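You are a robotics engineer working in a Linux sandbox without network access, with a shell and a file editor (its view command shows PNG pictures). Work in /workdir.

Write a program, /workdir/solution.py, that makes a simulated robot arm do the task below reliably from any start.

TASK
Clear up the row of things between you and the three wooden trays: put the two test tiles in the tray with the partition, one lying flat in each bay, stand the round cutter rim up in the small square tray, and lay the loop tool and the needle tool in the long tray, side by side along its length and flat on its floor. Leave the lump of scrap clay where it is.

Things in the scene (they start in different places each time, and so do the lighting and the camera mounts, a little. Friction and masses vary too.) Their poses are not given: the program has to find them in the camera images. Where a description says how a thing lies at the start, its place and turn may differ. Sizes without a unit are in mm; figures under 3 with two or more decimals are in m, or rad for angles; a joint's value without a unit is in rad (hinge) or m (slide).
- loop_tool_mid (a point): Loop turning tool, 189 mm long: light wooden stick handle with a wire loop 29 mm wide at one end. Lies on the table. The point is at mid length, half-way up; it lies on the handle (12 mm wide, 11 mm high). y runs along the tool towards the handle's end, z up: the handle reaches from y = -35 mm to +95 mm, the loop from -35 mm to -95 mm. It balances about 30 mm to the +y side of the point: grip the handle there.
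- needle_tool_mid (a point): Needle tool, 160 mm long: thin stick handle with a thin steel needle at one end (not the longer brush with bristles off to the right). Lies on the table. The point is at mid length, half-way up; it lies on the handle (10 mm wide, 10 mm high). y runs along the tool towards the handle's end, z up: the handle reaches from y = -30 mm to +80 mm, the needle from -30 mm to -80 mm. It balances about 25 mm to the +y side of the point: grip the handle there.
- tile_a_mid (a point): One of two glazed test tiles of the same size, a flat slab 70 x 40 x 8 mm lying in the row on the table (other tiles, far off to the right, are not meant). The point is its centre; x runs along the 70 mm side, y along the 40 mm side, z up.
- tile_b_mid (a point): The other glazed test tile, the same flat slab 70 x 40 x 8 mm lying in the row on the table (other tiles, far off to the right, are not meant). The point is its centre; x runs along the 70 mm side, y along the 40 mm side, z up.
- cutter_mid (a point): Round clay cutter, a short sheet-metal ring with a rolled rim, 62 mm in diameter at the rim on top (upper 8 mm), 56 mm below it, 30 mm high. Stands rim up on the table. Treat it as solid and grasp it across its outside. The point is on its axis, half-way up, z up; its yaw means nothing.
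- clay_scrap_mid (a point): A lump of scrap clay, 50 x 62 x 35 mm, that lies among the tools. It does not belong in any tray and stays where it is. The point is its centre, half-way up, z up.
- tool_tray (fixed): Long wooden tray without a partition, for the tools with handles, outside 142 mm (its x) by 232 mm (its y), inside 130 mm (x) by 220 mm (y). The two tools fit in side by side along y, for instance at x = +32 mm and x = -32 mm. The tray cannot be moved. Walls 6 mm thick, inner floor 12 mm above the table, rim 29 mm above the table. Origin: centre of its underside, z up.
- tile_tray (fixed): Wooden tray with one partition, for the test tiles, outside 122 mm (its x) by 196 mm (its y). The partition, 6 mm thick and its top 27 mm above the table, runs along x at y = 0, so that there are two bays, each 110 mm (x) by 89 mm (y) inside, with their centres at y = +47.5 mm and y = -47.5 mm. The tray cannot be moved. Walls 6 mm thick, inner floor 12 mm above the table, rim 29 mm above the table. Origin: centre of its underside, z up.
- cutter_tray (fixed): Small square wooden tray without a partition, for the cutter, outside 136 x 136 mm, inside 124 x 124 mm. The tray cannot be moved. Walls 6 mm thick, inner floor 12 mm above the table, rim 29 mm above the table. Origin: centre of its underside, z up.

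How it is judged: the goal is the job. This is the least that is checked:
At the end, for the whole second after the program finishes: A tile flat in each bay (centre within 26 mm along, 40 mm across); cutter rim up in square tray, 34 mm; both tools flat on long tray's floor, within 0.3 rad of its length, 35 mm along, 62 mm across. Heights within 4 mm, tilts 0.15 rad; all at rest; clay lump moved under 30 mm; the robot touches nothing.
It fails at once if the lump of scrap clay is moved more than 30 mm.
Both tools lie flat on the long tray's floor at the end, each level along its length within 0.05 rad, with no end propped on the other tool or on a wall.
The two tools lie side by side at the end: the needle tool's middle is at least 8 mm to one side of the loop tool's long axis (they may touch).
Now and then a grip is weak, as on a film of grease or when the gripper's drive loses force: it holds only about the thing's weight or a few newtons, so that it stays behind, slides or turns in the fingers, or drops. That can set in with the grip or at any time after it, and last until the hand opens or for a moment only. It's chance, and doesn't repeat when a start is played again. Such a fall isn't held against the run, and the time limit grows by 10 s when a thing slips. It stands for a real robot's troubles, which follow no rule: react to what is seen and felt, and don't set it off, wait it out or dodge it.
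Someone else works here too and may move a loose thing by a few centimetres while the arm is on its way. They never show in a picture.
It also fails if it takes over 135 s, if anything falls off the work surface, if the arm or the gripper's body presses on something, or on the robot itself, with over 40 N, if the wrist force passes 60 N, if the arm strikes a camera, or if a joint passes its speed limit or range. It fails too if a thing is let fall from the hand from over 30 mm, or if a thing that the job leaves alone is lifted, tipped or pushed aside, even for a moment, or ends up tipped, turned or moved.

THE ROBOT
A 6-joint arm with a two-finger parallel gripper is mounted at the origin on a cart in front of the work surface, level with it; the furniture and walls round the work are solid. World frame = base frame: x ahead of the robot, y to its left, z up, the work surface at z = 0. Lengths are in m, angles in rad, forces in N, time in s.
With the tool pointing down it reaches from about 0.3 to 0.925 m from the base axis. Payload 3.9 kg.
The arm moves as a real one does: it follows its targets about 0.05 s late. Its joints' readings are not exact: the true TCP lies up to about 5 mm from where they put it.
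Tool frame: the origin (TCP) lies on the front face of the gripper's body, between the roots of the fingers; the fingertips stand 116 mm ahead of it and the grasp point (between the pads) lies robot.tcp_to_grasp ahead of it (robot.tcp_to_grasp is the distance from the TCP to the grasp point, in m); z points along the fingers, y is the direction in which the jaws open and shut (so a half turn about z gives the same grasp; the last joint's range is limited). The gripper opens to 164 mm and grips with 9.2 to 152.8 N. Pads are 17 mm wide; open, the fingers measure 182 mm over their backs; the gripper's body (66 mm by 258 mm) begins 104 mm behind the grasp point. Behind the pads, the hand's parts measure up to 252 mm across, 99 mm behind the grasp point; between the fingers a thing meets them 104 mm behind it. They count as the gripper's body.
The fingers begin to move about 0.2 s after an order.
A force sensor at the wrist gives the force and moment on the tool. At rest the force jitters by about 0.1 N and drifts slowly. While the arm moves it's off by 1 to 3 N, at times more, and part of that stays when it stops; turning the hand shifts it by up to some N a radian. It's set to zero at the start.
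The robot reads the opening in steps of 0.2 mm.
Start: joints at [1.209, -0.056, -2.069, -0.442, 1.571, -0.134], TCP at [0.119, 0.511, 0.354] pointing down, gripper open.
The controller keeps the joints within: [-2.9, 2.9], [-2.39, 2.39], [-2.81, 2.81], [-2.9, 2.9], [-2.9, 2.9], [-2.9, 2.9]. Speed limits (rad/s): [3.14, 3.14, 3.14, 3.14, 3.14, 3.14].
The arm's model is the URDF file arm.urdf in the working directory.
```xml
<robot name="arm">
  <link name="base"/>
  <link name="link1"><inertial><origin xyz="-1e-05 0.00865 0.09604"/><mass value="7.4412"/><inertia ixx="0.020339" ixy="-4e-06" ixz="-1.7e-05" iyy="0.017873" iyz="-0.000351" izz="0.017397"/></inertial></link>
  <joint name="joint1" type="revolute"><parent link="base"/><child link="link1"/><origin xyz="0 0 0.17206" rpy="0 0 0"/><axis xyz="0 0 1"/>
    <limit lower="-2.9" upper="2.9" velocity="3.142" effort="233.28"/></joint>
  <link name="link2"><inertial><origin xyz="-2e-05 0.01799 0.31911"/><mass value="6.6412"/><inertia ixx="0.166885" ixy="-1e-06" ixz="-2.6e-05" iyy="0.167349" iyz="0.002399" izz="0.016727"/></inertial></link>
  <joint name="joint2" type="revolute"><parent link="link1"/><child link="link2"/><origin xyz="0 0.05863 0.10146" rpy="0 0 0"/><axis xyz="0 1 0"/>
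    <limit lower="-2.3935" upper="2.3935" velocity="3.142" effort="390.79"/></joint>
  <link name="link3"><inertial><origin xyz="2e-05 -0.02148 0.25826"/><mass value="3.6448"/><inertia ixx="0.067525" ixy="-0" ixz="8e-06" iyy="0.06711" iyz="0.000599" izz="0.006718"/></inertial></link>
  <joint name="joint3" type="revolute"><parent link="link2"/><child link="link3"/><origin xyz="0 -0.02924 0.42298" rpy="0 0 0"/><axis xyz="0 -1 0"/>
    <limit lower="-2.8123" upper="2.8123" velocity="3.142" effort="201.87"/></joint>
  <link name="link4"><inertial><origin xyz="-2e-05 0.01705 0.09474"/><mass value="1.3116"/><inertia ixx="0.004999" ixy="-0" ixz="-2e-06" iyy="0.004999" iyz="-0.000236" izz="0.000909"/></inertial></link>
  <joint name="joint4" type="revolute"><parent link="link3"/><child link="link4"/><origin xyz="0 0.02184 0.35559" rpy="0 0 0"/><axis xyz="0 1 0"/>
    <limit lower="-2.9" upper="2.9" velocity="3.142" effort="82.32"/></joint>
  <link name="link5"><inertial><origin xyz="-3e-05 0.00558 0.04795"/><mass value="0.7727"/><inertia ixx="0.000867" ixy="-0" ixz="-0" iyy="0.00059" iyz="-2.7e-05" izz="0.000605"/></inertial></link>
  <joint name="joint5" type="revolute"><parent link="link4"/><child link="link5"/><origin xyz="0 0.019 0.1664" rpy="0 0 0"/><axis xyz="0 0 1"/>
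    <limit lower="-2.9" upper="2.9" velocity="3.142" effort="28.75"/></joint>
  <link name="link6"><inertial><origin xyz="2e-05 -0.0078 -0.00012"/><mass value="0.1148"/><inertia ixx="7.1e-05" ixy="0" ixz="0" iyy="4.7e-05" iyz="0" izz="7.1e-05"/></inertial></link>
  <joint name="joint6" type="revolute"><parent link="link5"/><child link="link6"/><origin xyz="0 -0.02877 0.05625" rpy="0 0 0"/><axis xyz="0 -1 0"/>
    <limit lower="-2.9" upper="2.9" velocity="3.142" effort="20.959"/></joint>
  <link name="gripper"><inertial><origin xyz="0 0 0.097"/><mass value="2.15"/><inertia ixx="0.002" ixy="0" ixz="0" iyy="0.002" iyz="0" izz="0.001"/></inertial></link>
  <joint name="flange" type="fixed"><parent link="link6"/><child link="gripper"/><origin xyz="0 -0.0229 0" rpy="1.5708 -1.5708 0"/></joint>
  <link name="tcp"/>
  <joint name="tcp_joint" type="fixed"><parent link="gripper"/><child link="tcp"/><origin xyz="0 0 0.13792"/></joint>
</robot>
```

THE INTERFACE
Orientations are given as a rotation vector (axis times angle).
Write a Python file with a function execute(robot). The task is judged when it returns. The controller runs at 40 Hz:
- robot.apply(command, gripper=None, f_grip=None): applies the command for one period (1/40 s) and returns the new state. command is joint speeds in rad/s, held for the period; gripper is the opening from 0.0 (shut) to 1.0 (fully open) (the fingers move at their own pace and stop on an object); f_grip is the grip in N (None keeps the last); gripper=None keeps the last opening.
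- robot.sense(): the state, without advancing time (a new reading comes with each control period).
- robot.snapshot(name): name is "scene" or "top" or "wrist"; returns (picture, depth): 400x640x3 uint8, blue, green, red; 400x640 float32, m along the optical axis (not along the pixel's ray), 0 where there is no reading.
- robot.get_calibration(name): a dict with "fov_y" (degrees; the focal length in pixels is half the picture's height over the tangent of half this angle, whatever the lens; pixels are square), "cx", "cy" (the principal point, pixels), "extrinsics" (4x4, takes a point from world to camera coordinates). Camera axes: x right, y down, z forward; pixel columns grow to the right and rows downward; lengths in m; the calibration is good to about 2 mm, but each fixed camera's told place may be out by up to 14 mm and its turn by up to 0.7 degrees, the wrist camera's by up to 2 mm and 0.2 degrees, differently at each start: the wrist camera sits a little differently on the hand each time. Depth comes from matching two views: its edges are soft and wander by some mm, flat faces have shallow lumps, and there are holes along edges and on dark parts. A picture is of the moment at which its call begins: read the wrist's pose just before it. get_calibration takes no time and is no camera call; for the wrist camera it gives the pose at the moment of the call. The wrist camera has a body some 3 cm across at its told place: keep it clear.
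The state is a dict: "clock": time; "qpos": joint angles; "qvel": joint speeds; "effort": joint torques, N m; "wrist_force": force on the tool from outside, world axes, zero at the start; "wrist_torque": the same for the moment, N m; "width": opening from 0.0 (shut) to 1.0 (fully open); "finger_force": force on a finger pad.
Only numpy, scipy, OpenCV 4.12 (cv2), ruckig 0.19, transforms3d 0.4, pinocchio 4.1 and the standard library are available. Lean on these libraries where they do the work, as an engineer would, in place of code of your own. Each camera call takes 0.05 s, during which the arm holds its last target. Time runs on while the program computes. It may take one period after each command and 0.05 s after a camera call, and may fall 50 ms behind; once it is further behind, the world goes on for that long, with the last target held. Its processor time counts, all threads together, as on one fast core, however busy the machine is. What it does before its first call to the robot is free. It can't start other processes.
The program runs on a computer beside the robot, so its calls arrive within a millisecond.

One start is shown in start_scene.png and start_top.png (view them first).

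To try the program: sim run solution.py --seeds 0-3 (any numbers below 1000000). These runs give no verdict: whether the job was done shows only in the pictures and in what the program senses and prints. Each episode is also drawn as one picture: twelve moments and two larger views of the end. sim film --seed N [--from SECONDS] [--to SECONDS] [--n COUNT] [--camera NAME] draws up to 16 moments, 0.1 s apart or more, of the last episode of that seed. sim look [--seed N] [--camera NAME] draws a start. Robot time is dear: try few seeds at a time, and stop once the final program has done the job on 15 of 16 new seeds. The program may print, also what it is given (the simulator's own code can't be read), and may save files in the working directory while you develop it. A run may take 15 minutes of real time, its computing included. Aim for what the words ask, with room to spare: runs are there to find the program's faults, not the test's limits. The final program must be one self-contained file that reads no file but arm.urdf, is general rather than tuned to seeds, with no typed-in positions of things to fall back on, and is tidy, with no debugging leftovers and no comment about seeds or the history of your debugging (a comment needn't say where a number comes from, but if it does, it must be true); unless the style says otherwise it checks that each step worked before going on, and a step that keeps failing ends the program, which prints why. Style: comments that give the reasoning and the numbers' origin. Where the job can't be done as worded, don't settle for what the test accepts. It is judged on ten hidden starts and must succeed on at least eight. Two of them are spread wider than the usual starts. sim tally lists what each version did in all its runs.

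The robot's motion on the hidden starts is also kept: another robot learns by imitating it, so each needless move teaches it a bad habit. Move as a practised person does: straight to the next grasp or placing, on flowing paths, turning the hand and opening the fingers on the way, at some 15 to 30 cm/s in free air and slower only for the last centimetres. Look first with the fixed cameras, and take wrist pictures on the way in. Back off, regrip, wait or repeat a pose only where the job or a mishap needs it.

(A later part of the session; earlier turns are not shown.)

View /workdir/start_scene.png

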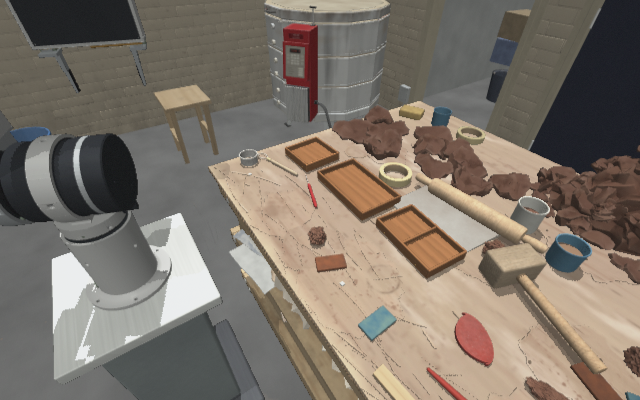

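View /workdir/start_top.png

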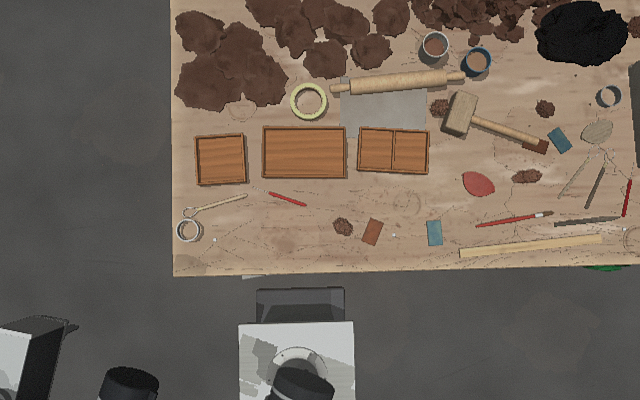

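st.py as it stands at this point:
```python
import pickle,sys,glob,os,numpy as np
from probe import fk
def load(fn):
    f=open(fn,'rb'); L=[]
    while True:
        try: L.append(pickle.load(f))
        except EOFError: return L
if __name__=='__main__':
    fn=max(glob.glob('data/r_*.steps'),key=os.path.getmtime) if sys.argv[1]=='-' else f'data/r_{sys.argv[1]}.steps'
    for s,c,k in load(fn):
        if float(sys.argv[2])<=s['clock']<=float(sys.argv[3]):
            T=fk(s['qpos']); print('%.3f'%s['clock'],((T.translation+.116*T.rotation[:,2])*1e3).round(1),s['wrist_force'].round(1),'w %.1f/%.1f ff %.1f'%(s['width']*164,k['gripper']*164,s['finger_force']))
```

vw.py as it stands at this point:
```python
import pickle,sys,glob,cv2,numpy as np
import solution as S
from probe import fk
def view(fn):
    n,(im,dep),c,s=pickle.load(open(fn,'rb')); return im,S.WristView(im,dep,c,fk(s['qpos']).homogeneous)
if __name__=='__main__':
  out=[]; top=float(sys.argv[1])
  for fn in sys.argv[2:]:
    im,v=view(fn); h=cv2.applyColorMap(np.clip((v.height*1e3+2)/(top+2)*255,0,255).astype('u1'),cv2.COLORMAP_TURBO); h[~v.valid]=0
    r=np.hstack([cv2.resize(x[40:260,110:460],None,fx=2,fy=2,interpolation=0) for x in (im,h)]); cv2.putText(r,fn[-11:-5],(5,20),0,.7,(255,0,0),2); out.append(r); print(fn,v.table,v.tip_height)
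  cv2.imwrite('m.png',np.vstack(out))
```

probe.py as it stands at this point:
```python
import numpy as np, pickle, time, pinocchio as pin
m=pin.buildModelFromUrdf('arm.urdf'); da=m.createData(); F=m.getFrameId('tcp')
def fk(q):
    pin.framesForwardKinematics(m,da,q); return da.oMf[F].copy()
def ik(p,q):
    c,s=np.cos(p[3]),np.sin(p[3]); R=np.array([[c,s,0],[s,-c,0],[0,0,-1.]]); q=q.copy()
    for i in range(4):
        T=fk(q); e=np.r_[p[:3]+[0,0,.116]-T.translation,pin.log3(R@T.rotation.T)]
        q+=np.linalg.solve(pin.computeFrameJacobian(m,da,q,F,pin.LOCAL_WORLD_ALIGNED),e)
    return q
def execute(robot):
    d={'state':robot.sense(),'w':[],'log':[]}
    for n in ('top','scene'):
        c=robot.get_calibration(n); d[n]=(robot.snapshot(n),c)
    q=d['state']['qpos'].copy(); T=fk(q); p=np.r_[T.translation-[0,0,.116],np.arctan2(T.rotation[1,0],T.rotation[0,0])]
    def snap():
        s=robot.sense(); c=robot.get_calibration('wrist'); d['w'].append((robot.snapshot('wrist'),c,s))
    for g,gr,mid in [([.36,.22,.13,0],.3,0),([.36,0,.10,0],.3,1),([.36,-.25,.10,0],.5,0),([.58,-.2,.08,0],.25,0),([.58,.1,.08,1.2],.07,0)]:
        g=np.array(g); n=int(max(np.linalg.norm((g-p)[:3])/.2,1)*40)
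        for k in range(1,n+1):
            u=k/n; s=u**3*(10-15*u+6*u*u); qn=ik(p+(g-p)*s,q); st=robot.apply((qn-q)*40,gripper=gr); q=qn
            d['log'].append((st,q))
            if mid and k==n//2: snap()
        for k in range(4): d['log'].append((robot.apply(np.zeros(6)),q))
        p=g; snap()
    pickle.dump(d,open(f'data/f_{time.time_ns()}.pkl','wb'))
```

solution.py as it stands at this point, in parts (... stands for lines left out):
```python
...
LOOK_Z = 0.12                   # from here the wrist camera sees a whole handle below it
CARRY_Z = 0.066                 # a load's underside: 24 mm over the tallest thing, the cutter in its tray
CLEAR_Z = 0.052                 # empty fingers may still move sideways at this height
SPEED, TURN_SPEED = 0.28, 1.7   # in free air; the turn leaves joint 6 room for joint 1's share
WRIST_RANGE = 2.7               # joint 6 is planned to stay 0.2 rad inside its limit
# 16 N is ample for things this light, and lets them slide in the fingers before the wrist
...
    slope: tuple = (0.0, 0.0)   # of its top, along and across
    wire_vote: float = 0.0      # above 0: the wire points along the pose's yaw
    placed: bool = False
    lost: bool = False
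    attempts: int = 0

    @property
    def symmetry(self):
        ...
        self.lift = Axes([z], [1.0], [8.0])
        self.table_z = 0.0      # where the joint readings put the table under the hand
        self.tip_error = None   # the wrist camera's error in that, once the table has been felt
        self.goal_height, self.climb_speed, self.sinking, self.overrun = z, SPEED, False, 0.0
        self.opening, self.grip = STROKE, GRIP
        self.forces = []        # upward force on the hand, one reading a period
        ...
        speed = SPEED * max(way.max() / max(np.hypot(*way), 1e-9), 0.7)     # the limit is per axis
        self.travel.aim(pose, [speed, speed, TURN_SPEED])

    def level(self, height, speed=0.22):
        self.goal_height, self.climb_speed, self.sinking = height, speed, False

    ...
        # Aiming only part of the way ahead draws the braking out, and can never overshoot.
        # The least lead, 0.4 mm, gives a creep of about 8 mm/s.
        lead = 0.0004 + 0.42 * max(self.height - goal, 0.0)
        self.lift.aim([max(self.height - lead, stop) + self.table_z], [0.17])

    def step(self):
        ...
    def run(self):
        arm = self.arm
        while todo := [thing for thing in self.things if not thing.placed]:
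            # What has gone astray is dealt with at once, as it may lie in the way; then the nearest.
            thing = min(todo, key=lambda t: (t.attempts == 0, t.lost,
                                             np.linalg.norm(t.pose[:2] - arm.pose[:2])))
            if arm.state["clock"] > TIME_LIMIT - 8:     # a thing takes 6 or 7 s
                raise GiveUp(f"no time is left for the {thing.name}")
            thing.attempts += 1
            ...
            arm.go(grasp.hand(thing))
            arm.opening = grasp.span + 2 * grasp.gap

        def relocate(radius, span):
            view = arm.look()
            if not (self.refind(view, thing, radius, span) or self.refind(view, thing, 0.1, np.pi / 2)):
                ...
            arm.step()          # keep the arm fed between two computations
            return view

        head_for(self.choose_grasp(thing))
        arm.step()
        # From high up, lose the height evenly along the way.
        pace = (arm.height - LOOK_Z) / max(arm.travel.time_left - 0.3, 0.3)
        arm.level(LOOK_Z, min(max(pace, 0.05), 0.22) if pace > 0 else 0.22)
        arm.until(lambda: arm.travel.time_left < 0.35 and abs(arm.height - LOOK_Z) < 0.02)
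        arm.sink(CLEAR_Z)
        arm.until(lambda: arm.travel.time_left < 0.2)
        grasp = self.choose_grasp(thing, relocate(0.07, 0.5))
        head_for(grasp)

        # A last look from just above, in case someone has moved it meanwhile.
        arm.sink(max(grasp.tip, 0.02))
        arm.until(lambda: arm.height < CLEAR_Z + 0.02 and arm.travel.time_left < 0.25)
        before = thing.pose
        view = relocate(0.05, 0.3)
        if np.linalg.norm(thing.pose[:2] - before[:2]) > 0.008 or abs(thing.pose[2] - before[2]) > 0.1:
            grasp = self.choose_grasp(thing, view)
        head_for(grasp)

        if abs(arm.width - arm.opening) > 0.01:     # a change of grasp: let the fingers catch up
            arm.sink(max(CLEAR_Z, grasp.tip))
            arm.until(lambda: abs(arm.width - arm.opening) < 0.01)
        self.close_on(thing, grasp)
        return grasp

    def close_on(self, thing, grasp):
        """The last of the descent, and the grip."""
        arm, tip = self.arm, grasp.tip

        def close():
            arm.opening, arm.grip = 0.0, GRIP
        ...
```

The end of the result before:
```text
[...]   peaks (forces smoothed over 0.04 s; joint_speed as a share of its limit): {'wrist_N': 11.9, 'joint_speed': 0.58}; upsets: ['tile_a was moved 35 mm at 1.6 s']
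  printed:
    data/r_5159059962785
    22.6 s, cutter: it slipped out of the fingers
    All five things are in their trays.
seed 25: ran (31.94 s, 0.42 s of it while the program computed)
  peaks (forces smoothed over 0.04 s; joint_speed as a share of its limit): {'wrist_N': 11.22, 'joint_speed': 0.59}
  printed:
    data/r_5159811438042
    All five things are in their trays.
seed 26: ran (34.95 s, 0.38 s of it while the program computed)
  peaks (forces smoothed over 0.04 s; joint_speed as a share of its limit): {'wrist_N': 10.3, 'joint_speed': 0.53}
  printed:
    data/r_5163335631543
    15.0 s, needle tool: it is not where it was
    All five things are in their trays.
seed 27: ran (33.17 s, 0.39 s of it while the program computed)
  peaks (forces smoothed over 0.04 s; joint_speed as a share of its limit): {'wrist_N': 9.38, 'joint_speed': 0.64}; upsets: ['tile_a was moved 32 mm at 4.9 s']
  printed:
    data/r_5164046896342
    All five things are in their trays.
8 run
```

```bash
cd /workdir; awk '$1>12 && $1<19' data/r_5163335631543.txt | cut -c1-140; echo; awk '$1>21 && $1<25' data/r_5159059962785.txt | cut -c1-140; python3 st.py 5159059962785 21.7 23 | awk 'NR%3==0'; grep -h "None" data/*.txt | grep find; grep -h touch_down data/*.txt | grep -v None;  python3 vw.py 20 data/r_5163335631543_01[45].*view
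```

View /workdir/m.png

```text
 12.60 find_tray 27ms long tray [618.3 -48.7  -0. ] d[-1.3  2.8  0.7]
 12.62 find_thing 5ms loop tool {'held': True} tip 65 [577.1 -47.5 -87.3] d[ 1.6 -0.3  0. ] b 61.2 [-0.01  0.  ]
 12.62 wire_vote 2ms 0.50 (had 2.00)
 13.40 touch_down 30ms h 13.8 touch None tz -2.1
 14.20 find_thing 14ms loop tool {} tip 70 [586.7 -29.1 -90.7] d[-0.3 -1.3 -0.7] b 11.0 [-0.006  0.   ]
 14.20 wire_vote 1ms 0.50 (had 2.50)
 14.22 lies_right 0ms loop tool True [-31.9  -1.4]
 14.22 choose_grasp 3ms needle tool -0.000 -3.14 0.01 0.009
 15.03 find_thing 11ms needle tool {} tip 119 None
 15.03 find_thing 19ms needle tool {} tip 119 None
 15.70 find_thing 19ms needle tool {} tip 141 [455.1  40.8  70.9] d[-1.  -0.9  0.7] b -0.4 [-0.002  0.   ]
 15.70 wire_vote 2ms -0.83 (had 0.00)
 15.70 lies_right 0ms needle tool False [-171.4   65.9]
 15.70 choose_grasp 3ms needle tool 0.000 -3.14 0.01 0.009
 16.15 find_thing 13ms needle tool {} tip 122 [456.2  42.6  70.9] d[1.1 1.8 0. ] b -0.8 [0.006 0.   ]
 16.15 wire_vote 2ms -0.50 (had -0.83)
 16.18 choose_grasp 4ms needle tool 0.000 -3.14 0.01 0.009
 16.48 find_thing 12ms needle tool {} tip 79 [456.8  45.4  70.9] d[0.6 2.8 0. ] b -0.4 [0.004 0.   ]
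 16.48 wire_vote 2ms -0.50 (had -1.33)
 17.27 touch_down 23ms h 1.8 touch None tz -1.9
 17.62 pick 116ms width 10.2 f 16.0
 18.95 find_tray 25ms long tray [619.1 -51.9  -0. ] d[ 0.8 -3.2  0. ]
 18.98 find_thing 4ms needle tool {'held': True} tip 65 [637.8 -16.3  88.6] d[1.4 1.4 0. ] b 61.2 [-0.032  0.   ]
 18.98 wire_vote 2ms -0.50 (had -1.83)

 21.18 find_thing 6ms cutter {} tip 79 [453.4  62.5   0. ] d[0.6 0.  0. ] b -0.7 [0.001 0.011]
 21.93 touch_down 23ms h 10.0 touch None tz -2.1
 22.27 pick 115ms width 59.5 f 16.0
 23.60 find_thing 11ms cutter {} tip 142 [453.7  63.5  -0. ] d[1.7 1.  0. ] b -2.7 [0.027 0.032]
 23.60 lies_right 1ms cutter False [-182.8  145.4]
 23.60 choose_grasp 3ms cutter 0.000 -1.48 0.062 0.009
 24.05 find_thing 7ms cutter {} tip 126 [453.6  64.6  -0. ] d[-0.1  1.1  0. ] b -2.0 [0.004 0.032]
 24.07 choose_grasp 3ms cutter 0.000 -1.48 0.062 0.009
 24.40 find_thing 5ms cutter {} tip 79 [453.4  65.5  -0. ] d[-0.3  0.9  0. ] b -0.8 [0.013 0.007]
21.750 [454.6  62.1  13.6] [-0.2  0.1 -1.1] w 79.9/80.0 ff 0.0
21.825 [454.4  62.3  11.1] [ 0.6  0.8 -0.2] w 79.9/80.0 ff 0.0
21.900 [454.3  62.4   9.4] [ 0.2  0.2 -0.2] w 79.9/0.0 ff 0.0
21.975 [454.2  62.5   8.5] [ 0.3  0.  -0.2] w 79.9/0.0 ff 0.0
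22.050 [454.2  62.5   8.4] [ 0.4 -0.   0.2] w 78.9/0.0 ff 0.0
22.125 [454.1  62.5   8.4] [0.4 0.  0.1] w 70.7/0.0 ff 0.0
22.200 [454.1  62.5   8.4] [0.2 0.5 0.5] w 60.2/0.0 ff 5.9
22.275 [454.1  62.5   8.4] [0.6 0.4 0. ] w 59.5/0.0 ff 16.0
22.350 [454.1  62.5   8.4] [ 0.6  0.4 -0.2] w 59.5/0.0 ff 16.0
22.425 [453.5  62.5   9.4] [ 0.9  0.9 -2.4] w 60.2/0.0 ff 3.9
22.500 [452.2  62.5  14.6] [-0.   0.7 -3.7] w 60.2/0.0 ff 2.4
22.575 [452.   62.5  25.9] [ 0.1  0.2 -3. ] w 60.0/0.0 ff 1.4
22.650 [452.4  62.6  40.7] [ 0.7  1.3 -1.2] w 39.1/0.0 ff 0.0
22.725 [452.9  62.9  56.8] [ 0.9  1.1 -1.1] w 16.9/0.0 ff 0.0
22.800 [453.1  62.9  73.4] [-0.2  0.1 -0.7] w 3.5/0.0 ff 0.0
22.875 [453.2  62.9  89.8] [-0.4 -0.7  1.4] w 0.7/0.0 ff 0.0
22.950 [453.6  62.9 104.2] [ 0.1 -1.1  2.7] w 0.5/0.0 ff 0.0
 14.35 find_thing 9ms needle tool {} tip 69 None
 15.03 find_thing 11ms needle tool {} tip 119 None
 15.03 find_thing 19ms needle tool {} tip 119 None
 10.59 touch_down 39ms h 2.5 touch 0.6 tz -2.8
 19.59 touch_down 26ms h 13.8 touch 15.9 tz -2.3
  4.44 touch_down 39ms h 2.5 touch -0.4 tz -1.6
  3.94 touch_down 32ms h 2.5 touch -1.5 tz -0.8
 13.82 touch_down 26ms h 22.0 touch 23.6 tz -2.1
  4.03 touch_down 41ms h 2.5 touch -1.3 tz -1.0
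 32.42 touch_down 27ms h 22.0 touch 23.3 tz -2.3
  3.92 touch_down 42ms h 2.5 touch 1.2 tz -3.4
 13.15 touch_down 31ms h 13.8 touch 15.1 tz -2.2
 19.12 touch_down 27ms h 13.8 touch 14.8 tz -2.2
  3.57 touch_down 49ms h 2.5 touch -0.4 tz -1.9
  3.88 touch_down 44ms h 2.5 touch 0.6 tz -2.7
 25.82 touch_down 23ms h 22.0 touch 23.3 tz -2.3
  6.69 touch_down 23ms h 22.0 touch 26.4 tz -1.9
  9.97 touch_down 46ms h 2.5 touch 0.2 tz -2.1
data/r_5163335631543_014.15.view [-0.00762306 -0.00046135  0.00188496] 0.07038432137732985
data/r_5163335631543_014.97.view [-0.00799851 -0.00203693  0.00135532] 0.1191056726806717
data/r_5163335631543_015.65.view [-0.00742103 -0.00351132  0.00110672] 0.14116046389761583
```

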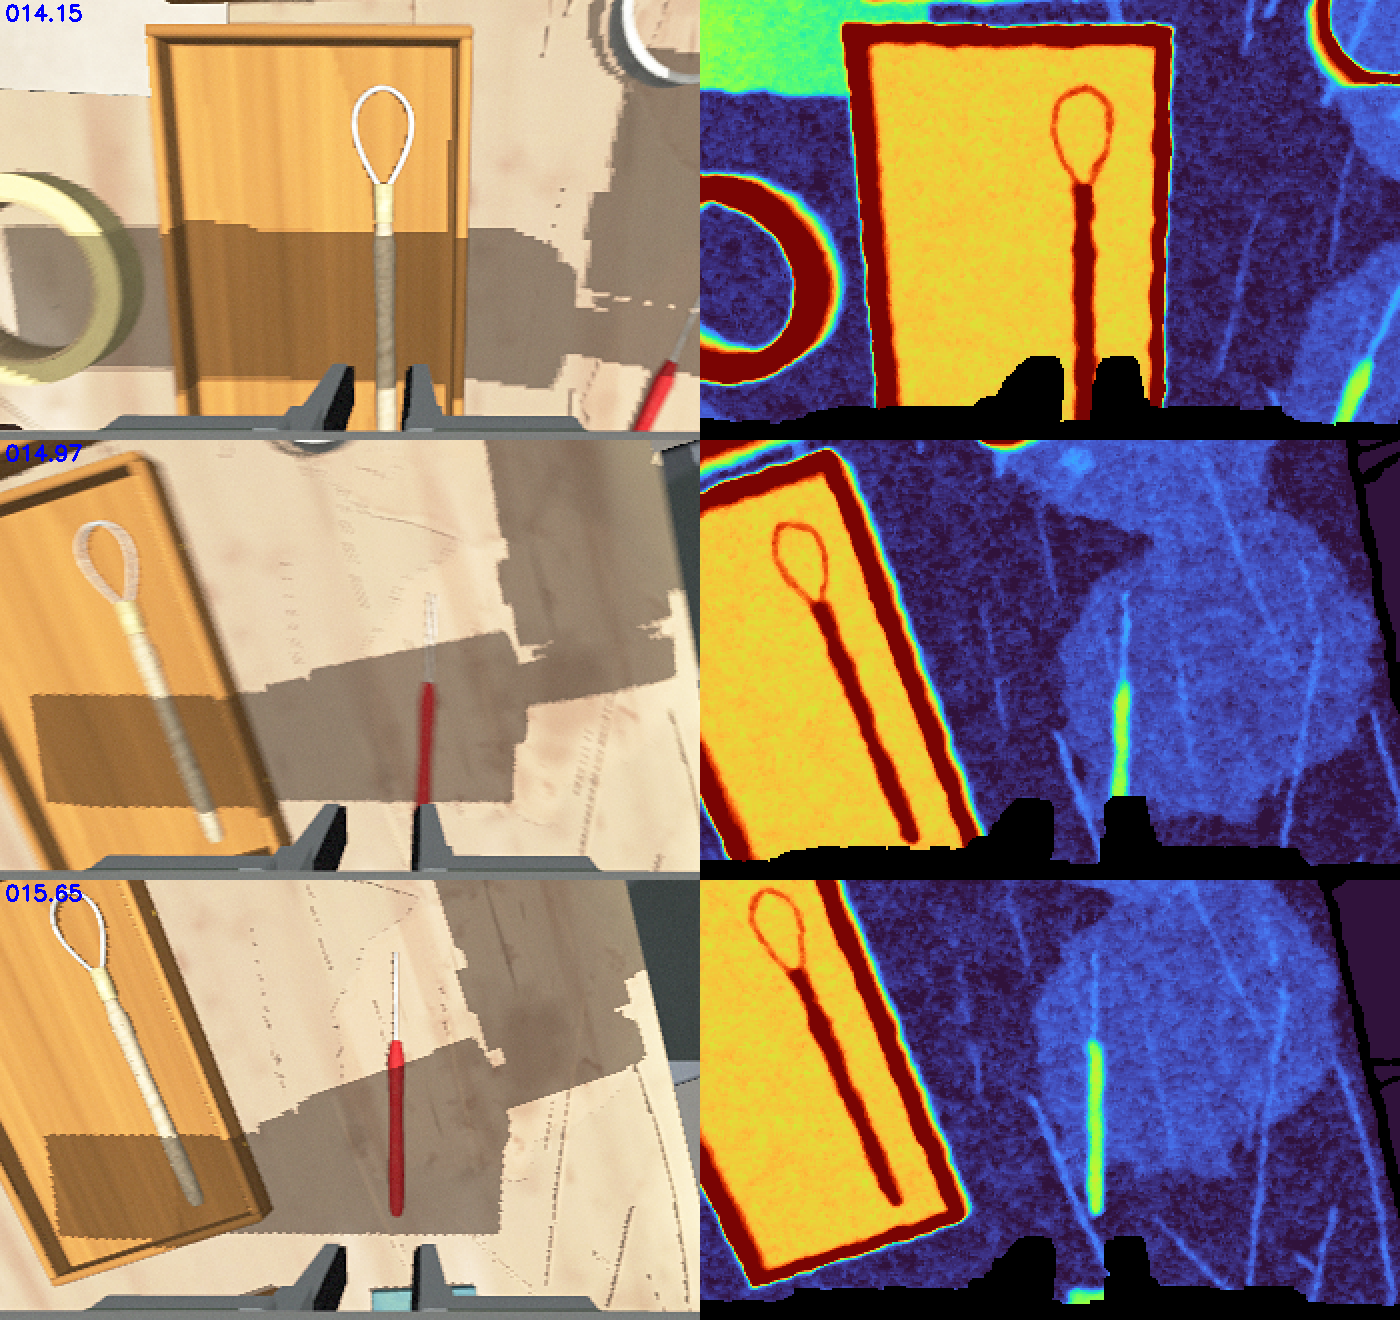

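```bash
cd /workdir; python3 - <<'E'
s=open('solution.py').read()
def rep(a,b):
    global s
    assert s.count(a)==1,a
    s=s.replace(a,b)
a=s.index('        def relocate(radius'); b=s.index('        if abs(arm.width - arm.opening) > 0.01')
s=s[:a]+'''        head_for(self.choose_grasp(thing))
        arm.step()
        # From high up, lose the height evenly along the way.
        pace = (arm.height - LOOK_Z) / max(arm.travel.time_left - 0.3, 0.3)
        arm.level(LOOK_Z, np.clip(pace, 0.05, LIFT_SPEED) if pace > 0 else LIFT_SPEED)
        arm.until(lambda: arm.travel.time_left < 0.3 and abs(arm.height - LOOK_Z) < 0.02)
        arm.sink(CLEAR_Z)
        arm.until(lambda: arm.travel.time_left < 0.12)  # any sooner, and the colours are blurred
        view, grasp = arm.look(), None
        if self.refind(view, thing, 0.07, 0.5):
            arm.step()          # keeps the arm fed between two computations
            grasp = self.choose_grasp(thing, view)
            head_for(grasp)
            arm.sink(max(grasp.tip, 0.02))

        # A last look from just above: it is sharper, and someone may have moved the thing meanwhile.
        arm.until(lambda: arm.height < CLEAR_Z + 0.02 and arm.travel.time_left < 0.25)
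        view, before = arm.look(), thing.pose
        if not (self.refind(view, thing, 0.05, 0.3) or self.refind(view, thing, 0.1, np.pi / 2)):
            thing.lost = True
            raise Mishap("it is not where it was")
        arm.step()
        if grasp is None or abs(thing.pose - before) @ [1, 1, 0.05] > 0.012:
            grasp = self.choose_grasp(thing, view)
        if grasp.tip > thing.bottom + thing.height + np.hypot(*thing.slope) * thing.length / 2 - 0.002:
            thing.hemmed_in = True
            raise Mishap("there is no room for the fingers")
        head_for(grasp)

'''+s[b:]
rep("    lost: bool = False\n","    lost: bool = False\n    hemmed_in: bool = False\n")
rep('''            # What has gone astray is dealt with at once, as it may lie in the way; then the nearest.
            thing = min(todo, key=lambda t: (t.attempts == 0, t.lost,
''','''            # What has gone astray is dealt with at once, as it may lie in the way; then the
            # nearest.  What is hemmed in waits, since its neighbour may be next to go.
            thing = min(todo, key=lambda t: (t.hemmed_in, t.attempts == 0, t.lost,
''')
rep("def level(self, height, speed=0.22):","def level(self, height, speed=LIFT_SPEED):")
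rep("SPEED, TURN_SPEED = 0.28, 1.7   # in free air; the turn leaves joint 6 room for joint 1's share","SPEED, LIFT_SPEED, SINK_SPEED = 0.28, 0.22, 0.17    # within the 15 to 30 cm/s asked for\nTURN_SPEED = 1.7                # leaves joint 6 room to make up for joint 1 as well")
rep("self.table_z], [0.17])","self.table_z], [SINK_SPEED])")
rep("z, SPEED, False, 0.0","z, LIFT_SPEED, False, 0.0")
open('solution.py','w').write(s)
E
python3 - <<'E'
import numpy as np,re,glob
from st import load; from probe import fk
for r,t in (('5130292489519',5.3),('5130300192344',1.8),('5159059962785',1.6),('5164046896342',4.9)):
    s=min(load(f'data/r_{r}.steps'),key=lambda x:abs(x[0]['clock']-t))[0]; T=fk(s['qpos']); l=[l for l in open(f'data/r_{r}.txt') if 'find_thing' in l and 'blue' in l][0]
    p=np.array(re.search(r'\[(.*?)\]',l)[1].split(),float)[:2]/1e3; g=T.translation+.104*T.rotation[:,2]; print(g.round(3),round(np.linalg.norm(g-np.r_[p,0]),3),l[:110])
E
cat solution.py
```

```text
[0.478 0.187 0.079] 0.262  15.87 find_thing 8ms blue tile {} tip 118 [459.6 -62.1   2.1] d[-23.3  15.4   0.7] b -0.1 [-0.006  0.003]

[0.355 0.332 0.168] 0.299  21.60 find_thing 10ms blue tile {} tip 117 [483.9 121.2 -53. ] d[18.9 13.7  1.4] b -0.1 [-0.002  0.002]

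[0.324 0.336 0.177] 0.258   2.25 find_thing 8ms blue tile {} tip 124 [440.6 190.2  58. ] d[-18.8 -30.6   0. ] b 0.1 [-0.004 -0.024]

[0.462 0.017 0.086] 0.295  26.47 find_thing 9ms blue tile {} tip 118 [ 366.  -248.9  -48. ] d[-30.   19.1   0. ] b -0.5 [ 0.002 -0.001]

"""Clear the row of pottery things into the three trays.

The top camera gives a first map, good to 2 or 3 cm.  Wrist pictures taken on the way
in make each grasp and placing good to a millimetre or two; as that camera rides on
the hand, the error of the joint readings drops out.  A picture on the way out checks
the result, and whatever slipped or lies wrong is found and picked up again.

Units are m, rad, N and s.  A pose on the table is (x, y, yaw).  The hand always points
down: its yaw is that of the tool's x axis, its z that of the fingertips.
"""
from dataclasses import dataclass

import cv2
import numpy as np
import pinocchio as pin
from ruckig import InputParameter, OutputParameter, Ruckig, Synchronization

cv2.setNumThreads(1)            # processor time counts for all threads together

# ---- From the task description ----
DT = 1 / 40
TIME_LIMIT = 135.0
TIP = 0.116                     # TCP to fingertips
STROKE = 0.164                  # full opening
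FINGER_DELAY = 0.2
PAD, FINGER = 0.017, 0.009      # a finger's width and thickness
WALL, FLOOR, RIM = 0.006, 0.012, 0.029
BAY_OFFSET, LANE_OFFSET = 0.0475, 0.032

# ---- Choices ----
# Where the middles of the row's things and of the trays are looked for.  It reaches
# past the table's near and left edges, and ends short of the look-alikes on the right.
ZONE = np.array([[0.22, -0.50], [0.78, 0.46]])
LOOK_Z = 0.12                   # from here the wrist camera sees a whole handle below it
CARRY_Z = 0.066                 # a load's underside: 24 mm over the tallest thing, the cutter in its tray
CLEAR_Z = 0.052                 # empty fingers may still move sideways at this height
SPEED, LIFT_SPEED, SINK_SPEED = 0.28, 0.22, 0.17    # within the 15 to 30 cm/s asked for
TURN_SPEED = 1.7                # leaves joint 6 room to make up for joint 1 as well
WRIST_RANGE = 2.7               # joint 6 is planned to stay 0.2 rad inside its limit
# 16 N is ample for things this light, and lets them slide in the fingers before the wrist
# force gets large.  Under the least grip there is, they also pivot easily.
GRIP, LIGHT_GRIP = 16.0, 9.2
TOUCH = 5.0                     # above the force sensor's 1 to 3 N of error in motion
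TIP_GAP = 0.0018                # under the fingertips; closing while they scrape raises large forces
GAP = 0.009                     # beside a thing, per finger: three times the wrist camera's error
ATTEMPTS = 6                    # per thing


class Mishap(Exception):
    """A step did not work, and may be tried again."""


class GiveUp(Exception):
    """The job cannot be finished."""


# ======================================================================== geometry

def wrap(angle, period=2 * np.pi):
    return (angle + period / 2) % period - period / 2


def rotation(yaw):
    c, s = np.cos(yaw), np.sin(yaw)
    return np.array([[c, -s], [s, c]])


def to_world(pose, local):
    return np.asarray(local) @ rotation(pose[2]).T + pose[:2]


def to_local(pose, xy):
    return (np.asarray(xy) - pose[:2]) @ rotation(pose[2])


def hand_pose(tcp):
    """The fingertips' pose over the table and their z, from the TCP's 4x4 frame."""
    tip = tcp[:3, 3] + TIP * tcp[:3, 2]
    return np.r_[tip[:2], np.arctan2(tcp[1, 0], tcp[0, 0])], tip[2]


def in_zone(xy):
    return np.all((xy > ZONE[0]) & (xy < ZONE[1]), axis=-1)


def ramp(value, zero, one):
    """A soft threshold: 0 at `zero`, 1 at `one`."""
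    return np.clip((value - zero) / (one - zero), 0, 1)


def box(u, v, length, width, cell):
    """How much of the cell at (u, v) a centred rectangle covers."""
    return (ramp(length / 2 - abs(u), -cell / 2, cell / 2)
            * ramp(width / 2 - abs(v), -cell / 2, cell / 2))


@dataclass(eq=False)
class Tray:
    name: str
    length: float               # outside, along the tray's x
    width: float                # outside, along the tray's y
    partition: bool = False
    pose: np.ndarray = None
    seen_close: bool = False    # the pose comes from the wrist camera
    symmetry = np.pi

    def template(self, u, v, cell):
        """The wall tops, and the lower strips on either side of them."""
        def walls(extra):
            ring = (box(u, v, self.length + 2 * extra, self.width + 2 * extra, cell)
                    - box(u, v, self.length - 2 * (WALL + extra),
                          self.width - 2 * (WALL + extra), cell))
            if self.partition:
                ring = np.maximum(ring, box(u, v, self.length, WALL + 2 * extra, cell))
            return ring
        tops = walls(0.0)
        return tops, walls(0.008) - tops

    def outline(self, u, v, cell):
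        """The whole tray, and a narrow strip round it: trays may almost touch."""
        body = box(u, v, self.length, self.width, cell)
        return body, box(u, v, self.length + 0.014, self.width + 0.014, cell) - body

    def wall_points(self):
        """Points (x, y, height) on the wall tops."""
        local = Grid([-self.length / 2, -self.width / 2], [self.length / 2, self.width / 2], 0.002).centres()
        xy = to_world(self.pose, local[self.template(local[..., 0], local[..., 1], 0.002)[0] > 0.4])
        return np.c_[xy, np.full(len(xy), RIM)]

    def covers(self, xy, margin=0.0):
        half = np.array([self.length, self.width]) / 2 + margin
        return np.all(abs(to_local(self.pose, xy)) < half, axis=-1)


@dataclass(eq=False)
class Thing:
    """A loose thing.  For a tool, sizes and pose are those of its handle, and `wire` is
    the length that sticks out beyond one end."""
    name: str
    kind: str                   # "tile", "tool" or "cutter"
    colour: str
    length: float
    width: float
    height: float
    tray: Tray
    wire: float = 0.0
    ferrule: bool = False       # a brass sleeve ends the handle on the wire's side
    balance: float = 0.0        # from the handle's middle, away from the wire
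    pose: np.ndarray = None
    seen_close: bool = False
    bottom: float = 0.0         # of its middle, above the table
    slope: tuple = (0.0, 0.0)   # of its top, along and across
    wire_vote: float = 0.0      # above 0: the wire points along the pose's yaw
    placed: bool = False
    lost: bool = False
    hemmed_in: bool = False
    attempts: int = 0

    @property
    def symmetry(self):
        return 0.0 if self.kind == "cutter" else np.pi

    def template(self, u, v, cell):
        """What is seen of it from above, and the free strip around that."""
        if self.kind == "cutter":
            off_rim = abs(np.hypot(u, v) - (self.width / 2 - 0.002))
            rim = ramp(off_rim, 0.0025 + cell / 2, 0.0025 - cell / 2)
            return rim, ramp(off_rim, 0.011 + cell / 2, 0.011 - cell / 2) - rim
        body = box(u, v, self.length, self.width, cell)
        return body, box(u, v, self.length + 0.02, self.width + 0.014, cell) - body

    @property
    def wire_side(self):
        return 1 if self.wire_vote >= 0 else -1

    @property
    def middle(self):
        """The middle of the whole thing, wire included."""
        return to_world(self.pose, [self.wire_side * self.wire / 2, 0])


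def make_job():
    tools = Tray("long tray", 0.142, 0.232)
    tiles = Tray("tile tray", 0.122, 0.196, partition=True)
    square = Tray("square tray", 0.136, 0.136)
    return [tools, tiles, square], [
        Thing("blue tile", "tile", "blue", 0.070, 0.040, 0.008, tiles),
        Thing("brown tile", "tile", "terracotta", 0.070, 0.040, 0.008, tiles),
        Thing("cutter", "cutter", "pale", 0.062, 0.062, 0.030, square),
        Thing("needle tool", "tool", "red", 0.110, 0.010, 0.010, tools, wire=0.050),
        # In the pictures a 17 mm ferrule looks like more of the loop tool's 130 mm handle.
        Thing("loop tool", "tool", "pale", 0.147, 0.012, 0.011, tools, wire=0.042,
              ferrule=True, balance=0.0085)]


# ====================================================================== perception

def colour_match(colour, rg, gb):
    """0 to 1, from log(R/G) and log(G/B) less the table's, which shade hardly changes.

    Read off sample pictures: needle handle (1.2, -0.2), blue tile (-0.45, -0.2), brown tile
    (0.33, 0.2), trays (0.25, 0.38), clay (0.2, 0.07), loop handle (-0.03, 0.03), its ferrule
    (-0.03, 0.17), cutter (-0.13, -0.13).  Sheen pulls a colour towards the cutter's grey,
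    the glazed tiles' by up to half the way, so their limits are wide."""
    if colour == "red":
        return ramp(rg - gb, 0.45, 0.75)
    if colour == "blue":
        return ramp(rg, -0.14, -0.26)
    if colour == "terracotta":
        return ramp(rg, 0.04, 0.14) * ramp(rg - gb, 0.0, 0.06) * ramp(rg - gb, 0.45, 0.3)
    if colour == "wood":
        return ramp(gb, 0.08, 0.18) * ramp(rg - gb, 0.16, 0.06)
    return ramp(abs(rg + 0.08), 0.25, 0.19) * ramp(gb, 0.36, 0.28)


class Grid:
    """Square cells on the table; an array on it is indexed [y, x]."""

    def __init__(self, low, high, cell):
        self.low, self.cell = np.asarray(low, float), cell
        self.nx, self.ny = np.ceil((np.asarray(high) - low) / cell).astype(int) + 1

    def centres(self):
        return self.low + self.cell * np.dstack(np.meshgrid(np.arange(self.nx), np.arange(self.ny)))


def peak_offset(before, at, after):
    """Where the parabola through three samples peaks, in steps from the middle one."""
    bend = before - 2 * at + after
    return float(np.clip(0.5 * (before - after) / bend, -0.5, 0.5)) if bend < 0 else 0.0


def template_radius(shape):
    return np.hypot(shape.length, shape.width) / 2 + 0.012


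def fit_template(shape, grid, cues, angles, allowed, surround):
    """Slide templates of the shape over maps of evidence (1 for, -1 against, 0 unseen).

    `cues` holds pairs (template, map), `allowed` marks the cells that may hold the middle,
    and `surround` weighs the strip round the shape against the shape itself.  Returns the
    best pose and its score, 1 for a perfect match."""
    n = int(template_radius(shape) / grid.cell)
    x, y = np.meshgrid(*[np.arange(-n, n + 1, dtype=np.float32) * np.float32(grid.cell)] * 2)
    cues = [(template, np.pad(evidence.astype(np.float32), n + 1)) for template, evidence in cues]

    def attempt(angle, col, row, cols, rows):
        c, s = float(np.cos(angle)), float(np.sin(angle))
        scores = 0
        for template, evidence in cues:
            inside, around = template(c * x + s * y, c * y - s * x, grid.cell)
            kernel = inside / inside.sum() - surround * around / around.sum()
            part = evidence[row:row + rows + 2 * n + 2, col:col + cols + 2 * n + 2]
            scores = scores + cv2.matchTemplate(part, kernel.astype(np.float32), cv2.TM_CCORR)
        mask = allowed[row:row + rows, col:col + cols]
        _, score, _, (i, j) = cv2.minMaxLoc(scores[1:-1, 1:-1], mask)
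        shift = peak_offset(*scores[j + 1, i:i + 3]), peak_offset(*scores[j:j + 3, i + 1])
        return score, angle, np.array([col + i, row + j]), shift

    allowed = allowed.astype(np.uint8)
    if not allowed.any():
        return None, 0.0
    window = cv2.boundingRect(allowed)
    best = max((attempt(angle, *window) for angle in angles), key=lambda fit: fit[0])
    # Halve the angle step three times, staying next to the best place so far.
    for step in (angles[1] - angles[0]) / np.array([2, 4, 8]) if len(angles) > 1 else ():
        corner = np.maximum(best[2] - 2, 0)
        tries = [attempt(best[1] + turn, *corner, 5, 5) for turn in (-step, step)]
        best = max([best] + tries, key=lambda fit: fit[0])
    score, angle, cell, shift = best
    return np.r_[grid.low + grid.cell * (cell + shift), angle], score / (1 + surround) / len(cues)


def angles_round(shape, yaw, span):
    """Template angles within `span` of `yaw`; at 0.1 rad a step a handle still overlaps."""
    count = int(np.ceil(min(span, shape.symmetry / 2) / 0.1))
    return yaw + 0.1 * np.arange(-count, count + 1)


class Picture:
    """A snapshot as points in the world, with heights and colours taken against the table's."""

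    def __init__(self, image, depth, calibration, table_band):
        self.focal = image.shape[0] / 2 / np.tan(np.radians(calibration["fov_y"]) / 2)
        self.centre = np.array([calibration["cx"], calibration["cy"]])
        self.extrinsics = np.asarray(calibration["extrinsics"])
        depth = cv2.medianBlur(depth, 3)            # fills the one-pixel holes
        self.valid = depth > 0
        self.clear = np.ones(depth.shape, bool)     # not hidden by the hand
        rays = [((np.arange(n) - c) / self.focal).astype(np.float32)
                for n, c in zip(depth.shape[::-1], self.centre)]
        self.points = cv2.transform(cv2.merge([depth * rays[0], depth * rays[1][:, None], depth]),
                                    np.linalg.inv(self.extrinsics)[:3])
        self.x, self.y, z = cv2.split(self.points)
        self.logs = cv2.split(cv2.LUT(image, np.log(np.arange(256, dtype=np.float32) + 2)))
        blue, green, red = self.logs

        sample = np.s_[::5, ::5]
        near = (self.valid[sample] & (abs(z[sample]) < table_band)
                & (red[sample] - blue[sample] < 0.65))      # the trays' floors are more orange
        if near.sum() < 100:
            raise Mishap("the table is not in view")
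        on_table = self._fit_table(self.points[sample][near].astype(float))
        a, b, c = map(float, self.table)
        self.height = z - (a * self.x + b * self.y + c)
        self.rg, self.gb = (ratio - np.median(ratio[sample][near][on_table])
                            for ratio in (red - green, green - blue))

    def _fit_table(self, points):
        """Fit the table's plane and return which points lie on it.

        Things only add height, so first comes the plane that has a tenth of the points
        below it (quantile regression), then a plain fit to the points next to that."""
        design, z = np.c_[points[:, :2], np.ones(len(points))], points[:, 2]
        residual = z - np.percentile(z, 10)
        for _ in range(15):
            weighted = design.T * np.where(residual > 0, 0.1, 0.9) / np.maximum(abs(residual), 2e-4)
            residual = z - design @ np.linalg.solve(weighted @ design, weighted @ z)
        scatter = max(-np.median(residual[residual <= 0]), 0.0002)
        keep = (residual > -4 * scatter) & (residual < 6 * scatter)
        # Things rest 1.3 mm above the bare wood: the tiles and the trays' floors measure so.
        self.table = np.linalg.lstsq(design[keep], z[keep] + 0.0013, rcond=None)[0]
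< truncated lines 331-840 >
...      for pose, height, radius in ((here, 0.14, 0.15), (here, 0.26, 0.3), (overview, 0.32, 0.9)):
            if np.isfinite(arm.turn_cost(pose[:2], pose[2])):
                arm.go(pose)
            arm.level(height)
            arm.settle()
            view = arm.look()
            if self.refind(view, thing, radius, np.pi / 2):
                self.review(view, thing)
                return
        raise Mishap("it is nowhere to be seen")

    def review(self, view, thing):
        """Judge a thing just seen, and again those that it may have knocked."""
        for other in self.things:
            if other.placed and other.tray.covers(thing.pose[:2], 0.05):
                if self.refind(view, other, 0.03, 0.3):
                    other.placed = self.lies_right(other)
        if thing.tray.covers(thing.pose[:2], 0.03) and not thing.tray.seen_close:
            self.refind_tray(view, thing.tray)
        thing.placed = self.lies_right(thing)

    # ---- where things belong ----

    @staticmethod
    def side(tray, thing):
        """Which bay or lane of the tray the thing is in, as -1 or 1."""
        x, y = to_local(tray.pose, thing.pose[:2])
        return np.sign(y if tray.partition else x)

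    def free_sides(self, thing):
        taken = [self.side(thing.tray, other) for other in self.things
                 if other is not thing and other.tray is thing.tray and other.placed]
        return [side for side in (-1, 1) if side not in taken]

    def lies_right(self, thing):
        """Flat on its tray's floor, in a place of its own?  The limits keep within those
        of the task; the slopes' are a few times their scatter in the pictures."""
        tray = thing.tray
        x, y = to_local(tray.pose, thing.middle)
        level = np.hypot(*thing.slope) < {"tile": 0.08, "cutter": 0.15, "tool": 0.035}[thing.kind]
        if not (level and abs(thing.bottom - FLOOR) < 0.004):
            return False
        if thing.kind == "cutter":
            return np.hypot(x, y) < 0.028
        if self.side(tray, thing) not in self.free_sides(thing):
            return False
        if thing.kind == "tile":
            return tray.covers(thing.pose[:2], -0.02)   # flat on the floor, it can only be in a bay
        skew = abs(wrap(thing.pose[2] - tray.pose[2] - np.pi / 2, np.pi))
        room = abs(x) - skew * (thing.length + thing.wire) / 2     # from the tray's middle line
        return skew < 0.15 and abs(y) < 0.02 and room > 0.012 and abs(x) < 0.062

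    @staticmethod
    def placing_pose(thing, in_hand, side, turn):
        """The hand's pose that centres the thing, held at the pose `in_hand`, in its bay, lane
        or tray.  `turn` is the hand's yaw less the tray's."""
        spot = {"tile": [0, side * BAY_OFFSET], "tool": [side * LANE_OFFSET, 0], "cutter": [0, 0]}
        middle = to_world(in_hand, [thing.wire_side * thing.wire / 2, 0])
        yaw = thing.tray.pose[2] + turn
        return np.r_[to_world(thing.tray.pose, spot[thing.kind]) - rotation(yaw) @ middle, yaw]

    def choose_place(self, thing, in_hand):
        """The free side and the turn that take the least moving."""
        arm, tray = self.arm, thing.tray
        if thing.kind == "cutter":
            turns = arm.pose[2] - tray.pose[2] + np.arange(-1.5, 1.51, 0.25)
        else:                   # a tile along its bay, a tool along the tray, either way round
            square = wrap((np.pi / 2 if thing.kind == "tool" else 0) - in_hand[2], np.pi)
            turns = square + np.pi * np.arange(-2, 3)

        def effort(choice):
            pose = self.placing_pose(thing, in_hand, *choice)
            littered = any(other is not thing and tray.covers(other.pose[:2])
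                           and self.side(tray, other) == choice[0] for other in self.things)
            return (arm.turn_cost(pose[:2], pose[2]) + np.linalg.norm(pose[:2] - arm.pose[:2])
                    + 10 * littered)
        return min(((side, turn) for side in self.free_sides(thing) for turn in turns), key=effort)

    # ---- picking ----

    @staticmethod
    def underside(thing, along):
        """The height of the thing's underside, `along` it from its middle."""
        bottom = max(thing.bottom + thing.slope[0] * along, 0.0)
        # A thing that lies on the table or a tray's floor is there more exactly than it is seen.
        return next((level for level in (0.0, FLOOR) if abs(bottom - level) < 0.003), bottom)

    def choose_grasp(self, thing, view=None):
        """The grasp nearest the balance, with the least turning, that has room for the fingers."""
        arm = self.arm
        if thing.kind == "cutter":
            first = arm.travel.target[2] - thing.pose[2]
            options = [(0.0, first + turn, thing.width, 0.0) for turn in np.arange(-1.6, 1.61, 0.2)]
        else:
            first = np.pi * np.round((arm.pose[2] - thing.pose[2]) / np.pi)
            turns = first + np.pi * np.arange(-1, 2)
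            balance = -thing.wire_side * thing.balance
            places = np.r_[balance, np.linspace(-1, 1, 10) * (thing.length / 2 - 0.006)]
            options = [(along, turn, thing.width, 40 * abs(along - balance))
                       for along in places for turn in turns]
            if thing.kind == "tile":    # end to end is second best: less room in the bay
                options += [(0.0, turn + np.pi / 2, thing.length, 2.5) for turn in turns]
        points = np.empty((0, 3)) if view is None else view.obstacles(thing.pose[:2], 0.09)
        u, v = to_local(thing.pose, points[:, :2]).T
        own = (np.hypot(u, v) < thing.width / 2 + 0.004 if thing.kind == "cutter" else
               (abs(u) < thing.length / 2 + 0.003) & (abs(v) < thing.width / 2 + 0.003))
        # The fingers may hide a wall that is right under them, so add those that are known.
        points = np.vstack([points[~own]] + [tray.wall_points() for tray in self.trays
                                             if tray.seen_close and tray.covers(thing.pose[:2], 0.06)])
        is_wall = np.arange(len(points)) >= (~own).sum()

        def rate(along, turn, span, handicap, gap):
            grasp = Grasp(along, turn, span, gap)
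            hand = grasp.hand(thing)
            # If the thing leans, one finger has to reach further down: better across the slope.
            lean = max(abs(thing.slope @ rotation(turn)[:, 1]) - 0.06, 0.0)
            # As deep as is safe on a flat thing; on the cutter, with the rim up on the 24 mm pads.
            deepest = (max(self.underside(thing, along) - lean * span / 2, 0.0)
                       + (0.010 if thing.kind == "cutter" else TIP_GAP))
            # What is under the fingers or between them, with 3 mm to spare.
            x, y = abs(to_local(hand, points[:, :2])).T
            in_way = (x < PAD / 2 + 0.003) & (y < span / 2 + gap + FINGER + 0.003)
            crowding = ramp(points[in_way, 2] - deepest, 0.001, 0.008).sum()
            # The fingers stop above anything solid.  That is neither a wire, which looks 3 mm
            # high, nor the thing's own blurred edge.
            limit = np.where(is_wall | (y > span / 2 + gap - 0.001), deepest,
                             deepest + thing.height + lean * span)
            solid = points[in_way & (points[:, 2] > limit + 0.004), 2]
            grasp.tip = np.sort(solid)[-3] + 0.003 if len(solid) >= 3 else deepest
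            return (arm.turn_cost(hand[:2], hand[2]) + handicap + 10 * lean + 0.1 * crowding
                    + 1000 * (grasp.tip - deepest) + 200 * (GAP - gap)), grasp
        return min((rate(*option, gap) for option in options for gap in (GAP, 0.004)),
                   key=lambda rated: rated[0])[1]

    def pick(self, thing):
        """Swoop down on the thing and close the fingers on it.  Returns the grasp."""
        arm = self.arm

        def head_for(grasp):
            arm.go(grasp.hand(thing))
            arm.opening = grasp.span + 2 * grasp.gap

        head_for(self.choose_grasp(thing))
        arm.step()
        # From high up, lose the height evenly along the way.
        pace = (arm.height - LOOK_Z) / max(arm.travel.time_left - 0.3, 0.3)
        arm.level(LOOK_Z, np.clip(pace, 0.05, LIFT_SPEED) if pace > 0 else LIFT_SPEED)
        arm.until(lambda: arm.travel.time_left < 0.3 and abs(arm.height - LOOK_Z) < 0.02)
        arm.sink(CLEAR_Z)
        arm.until(lambda: arm.travel.time_left < 0.12)  # any sooner, and the colours are blurred
        view, grasp = arm.look(), None
        if self.refind(view, thing, 0.07, 0.5):
            arm.step()          # keeps the arm fed between two computations
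            grasp = self.choose_grasp(thing, view)
            head_for(grasp)
            arm.sink(max(grasp.tip, 0.02))

        # A last look from just above: it is sharper, and someone may have moved the thing meanwhile.
        arm.until(lambda: arm.height < CLEAR_Z + 0.02 and arm.travel.time_left < 0.25)
        view, before = arm.look(), thing.pose
        if not (self.refind(view, thing, 0.05, 0.3) or self.refind(view, thing, 0.1, np.pi / 2)):
            thing.lost = True
            raise Mishap("it is not where it was")
        arm.step()
        if grasp is None or abs(thing.pose - before) @ [1, 1, 0.05] > 0.012:
            grasp = self.choose_grasp(thing, view)
        if grasp.tip > thing.bottom + thing.height + np.hypot(*thing.slope) * thing.length / 2 - 0.002:
            thing.hemmed_in = True
            raise Mishap("there is no room for the fingers")
        head_for(grasp)

        if abs(arm.width - arm.opening) > 0.01:     # a change of grasp: let the fingers catch up
            arm.sink(max(CLEAR_Z, grasp.tip))
            arm.until(lambda: abs(arm.width - arm.opening) < 0.01)
        self.close_on(thing, grasp)
        return grasp

    def close_on(self, thing, grasp):
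        """The last of the descent, and the grip."""
        arm, tip = self.arm, grasp.tip

        def close():
            arm.opening, arm.grip = 0.0, GRIP
        if arm.tip_error is None and tip == TIP_GAP:
            # The camera's place on the hand is known to 2 mm only, too coarse for things 8 mm
            # thick.  So the first time, the fingertips go on until they just feel the table.
            touch = arm.touch_down(0.0025, overrun=0.0055)
            if touch is not None and touch < 0.004:
                arm.tip_error = touch
                arm.table_z += touch
                touch = None
            arm.level(tip)
        else:
            touch = arm.touch_down(tip, almost=close)
        if touch is not None:
            if touch > tip + 0.003:
                arm.opening = arm.width
                raise Mishap("a finger landed on something")
            arm.level(touch + TIP_GAP)
        close()
        arm.wait_for_fingers()
        width = arm.width
        if abs(width - grasp.span) > max(0.004, grasp.span / 8):    # the cutter is 56 mm below its rim
            self.let_go(grasp.span + 2 * grasp.gap)
            raise Mishap(f"the fingers closed to {width * 1000:.0f} mm, not on it")

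    # ---- placing ----

    def let_go(self, opening):
        arm = self.arm
        held = arm.width
        arm.watch, arm.opening = None, max(opening, held + 0.008)
        arm.until(lambda: arm.width > held + 0.004)

    def put_away(self, thing, grasp):
        """Carry the thing to its place, set it down, and check it on the way out."""
        arm = self.arm
        in_hand = np.r_[to_local(grasp.hand(thing), thing.pose[:2]), -grasp.turn]
        start, held = arm.height, arm.width
        # How far below the fingertips the underside will be when it lies flat.
        depth = max(start - self.underside(thing, grasp.along), TIP_GAP)

        def still_held():
            if arm.width < held - max(0.0025, held / 14):
                thing.lost = True
                raise Mishap("it slipped out of the fingers")
            if arm.height > start + 0.01:   # so that it is looked for where it fell
                now = hand_pose(arm.tcp(arm.state["qpos"]))[0]
                thing.pose = np.r_[to_world(now, in_hand[:2]), arm.pose[2] + in_hand[2]]
        arm.watch = still_held
        arm.level(CARRY_Z + depth)
        arm.until(lambda: arm.height > min(start + 0.025, CLEAR_Z))

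        side, turn = self.choose_place(thing, in_hand)
        arm.go(self.placing_pose(thing, in_hand, side, turn))
        arm.until(lambda: arm.travel.time_left < 0.42 and arm.height > CARRY_Z - 0.005)
        arm.sink(FLOOR + depth)
        arm.until(lambda: arm.travel.time_left < 0.22)
        view = self.look_at_tray(thing.tray)
        if thing.kind != "cutter":          # it hangs from its rim, and its tray has room to spare
            self.check_hold(view, thing, in_hand)
        arm.go(self.placing_pose(thing, in_hand, side, turn))
        arm.touch_down(FLOOR + depth)
        self.let_go(held + 0.011)           # no wider, with the walls so near

        arm.level(LOOK_Z)
        arm.until(lambda: arm.height > 0.08)    # from here the hand hides little of the tray
        view = arm.look()
        if not self.refind(view, thing, 0.03, 0.3):
            thing.lost = True
            raise Mishap("it is not where it was set down")
        arm.step()
        self.review(view, thing)
        if not thing.placed:
            raise Mishap("it does not lie right in the tray")

    def look_at_tray(self, tray):
        """Measure the tray under the loaded hand; from higher up if too much of it is hidden."""
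        arm = self.arm
        view = arm.look(holding=True)
        if not self.refind_tray(view, tray) and not tray.seen_close:
            arm.level(LOOK_Z)
            arm.go(np.r_[to_world(arm.pose, [-0.04, 0]), arm.pose[2]])
            arm.settle()
            view = arm.look(holding=True)
            if not self.refind_tray(view, tray):
                raise GiveUp(f"the {tray.name} is not where the top camera showed it")
        arm.step()
        return view

    def check_hold(self, view, thing, in_hand):
        """Allow for a thing that has slid along the pads or tipped between them."""
        expected = np.r_[to_world(view.hand, in_hand[:2]), view.hand[2] + in_hand[2]]
        # Look only 1 cm either way, so that even a misreading leaves it inside the tray's walls.
        found = view.find_thing(thing, expected, 0.01, 0.0, held=True)
        if found is None:       # the fingers still feel it, and it is checked once it is down
            return
        pose, _, slope = found
        in_hand[0] = to_local(view.hand, pose[:2])[0]
        if thing.wire:
            thing.wire_vote += view.wire_vote(thing, *found)
        if np.hypot(*slope) > 0.08:
            self.arm.grip = LIGHT_GRIP      # so that the floor can turn it flat again


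def execute(robot):
    try:
        Job(robot).run()
    except (GiveUp, Mishap) as reason:
        print(f"Stopped: {reason}")
    else:
        print("All five things are in their trays.")
```

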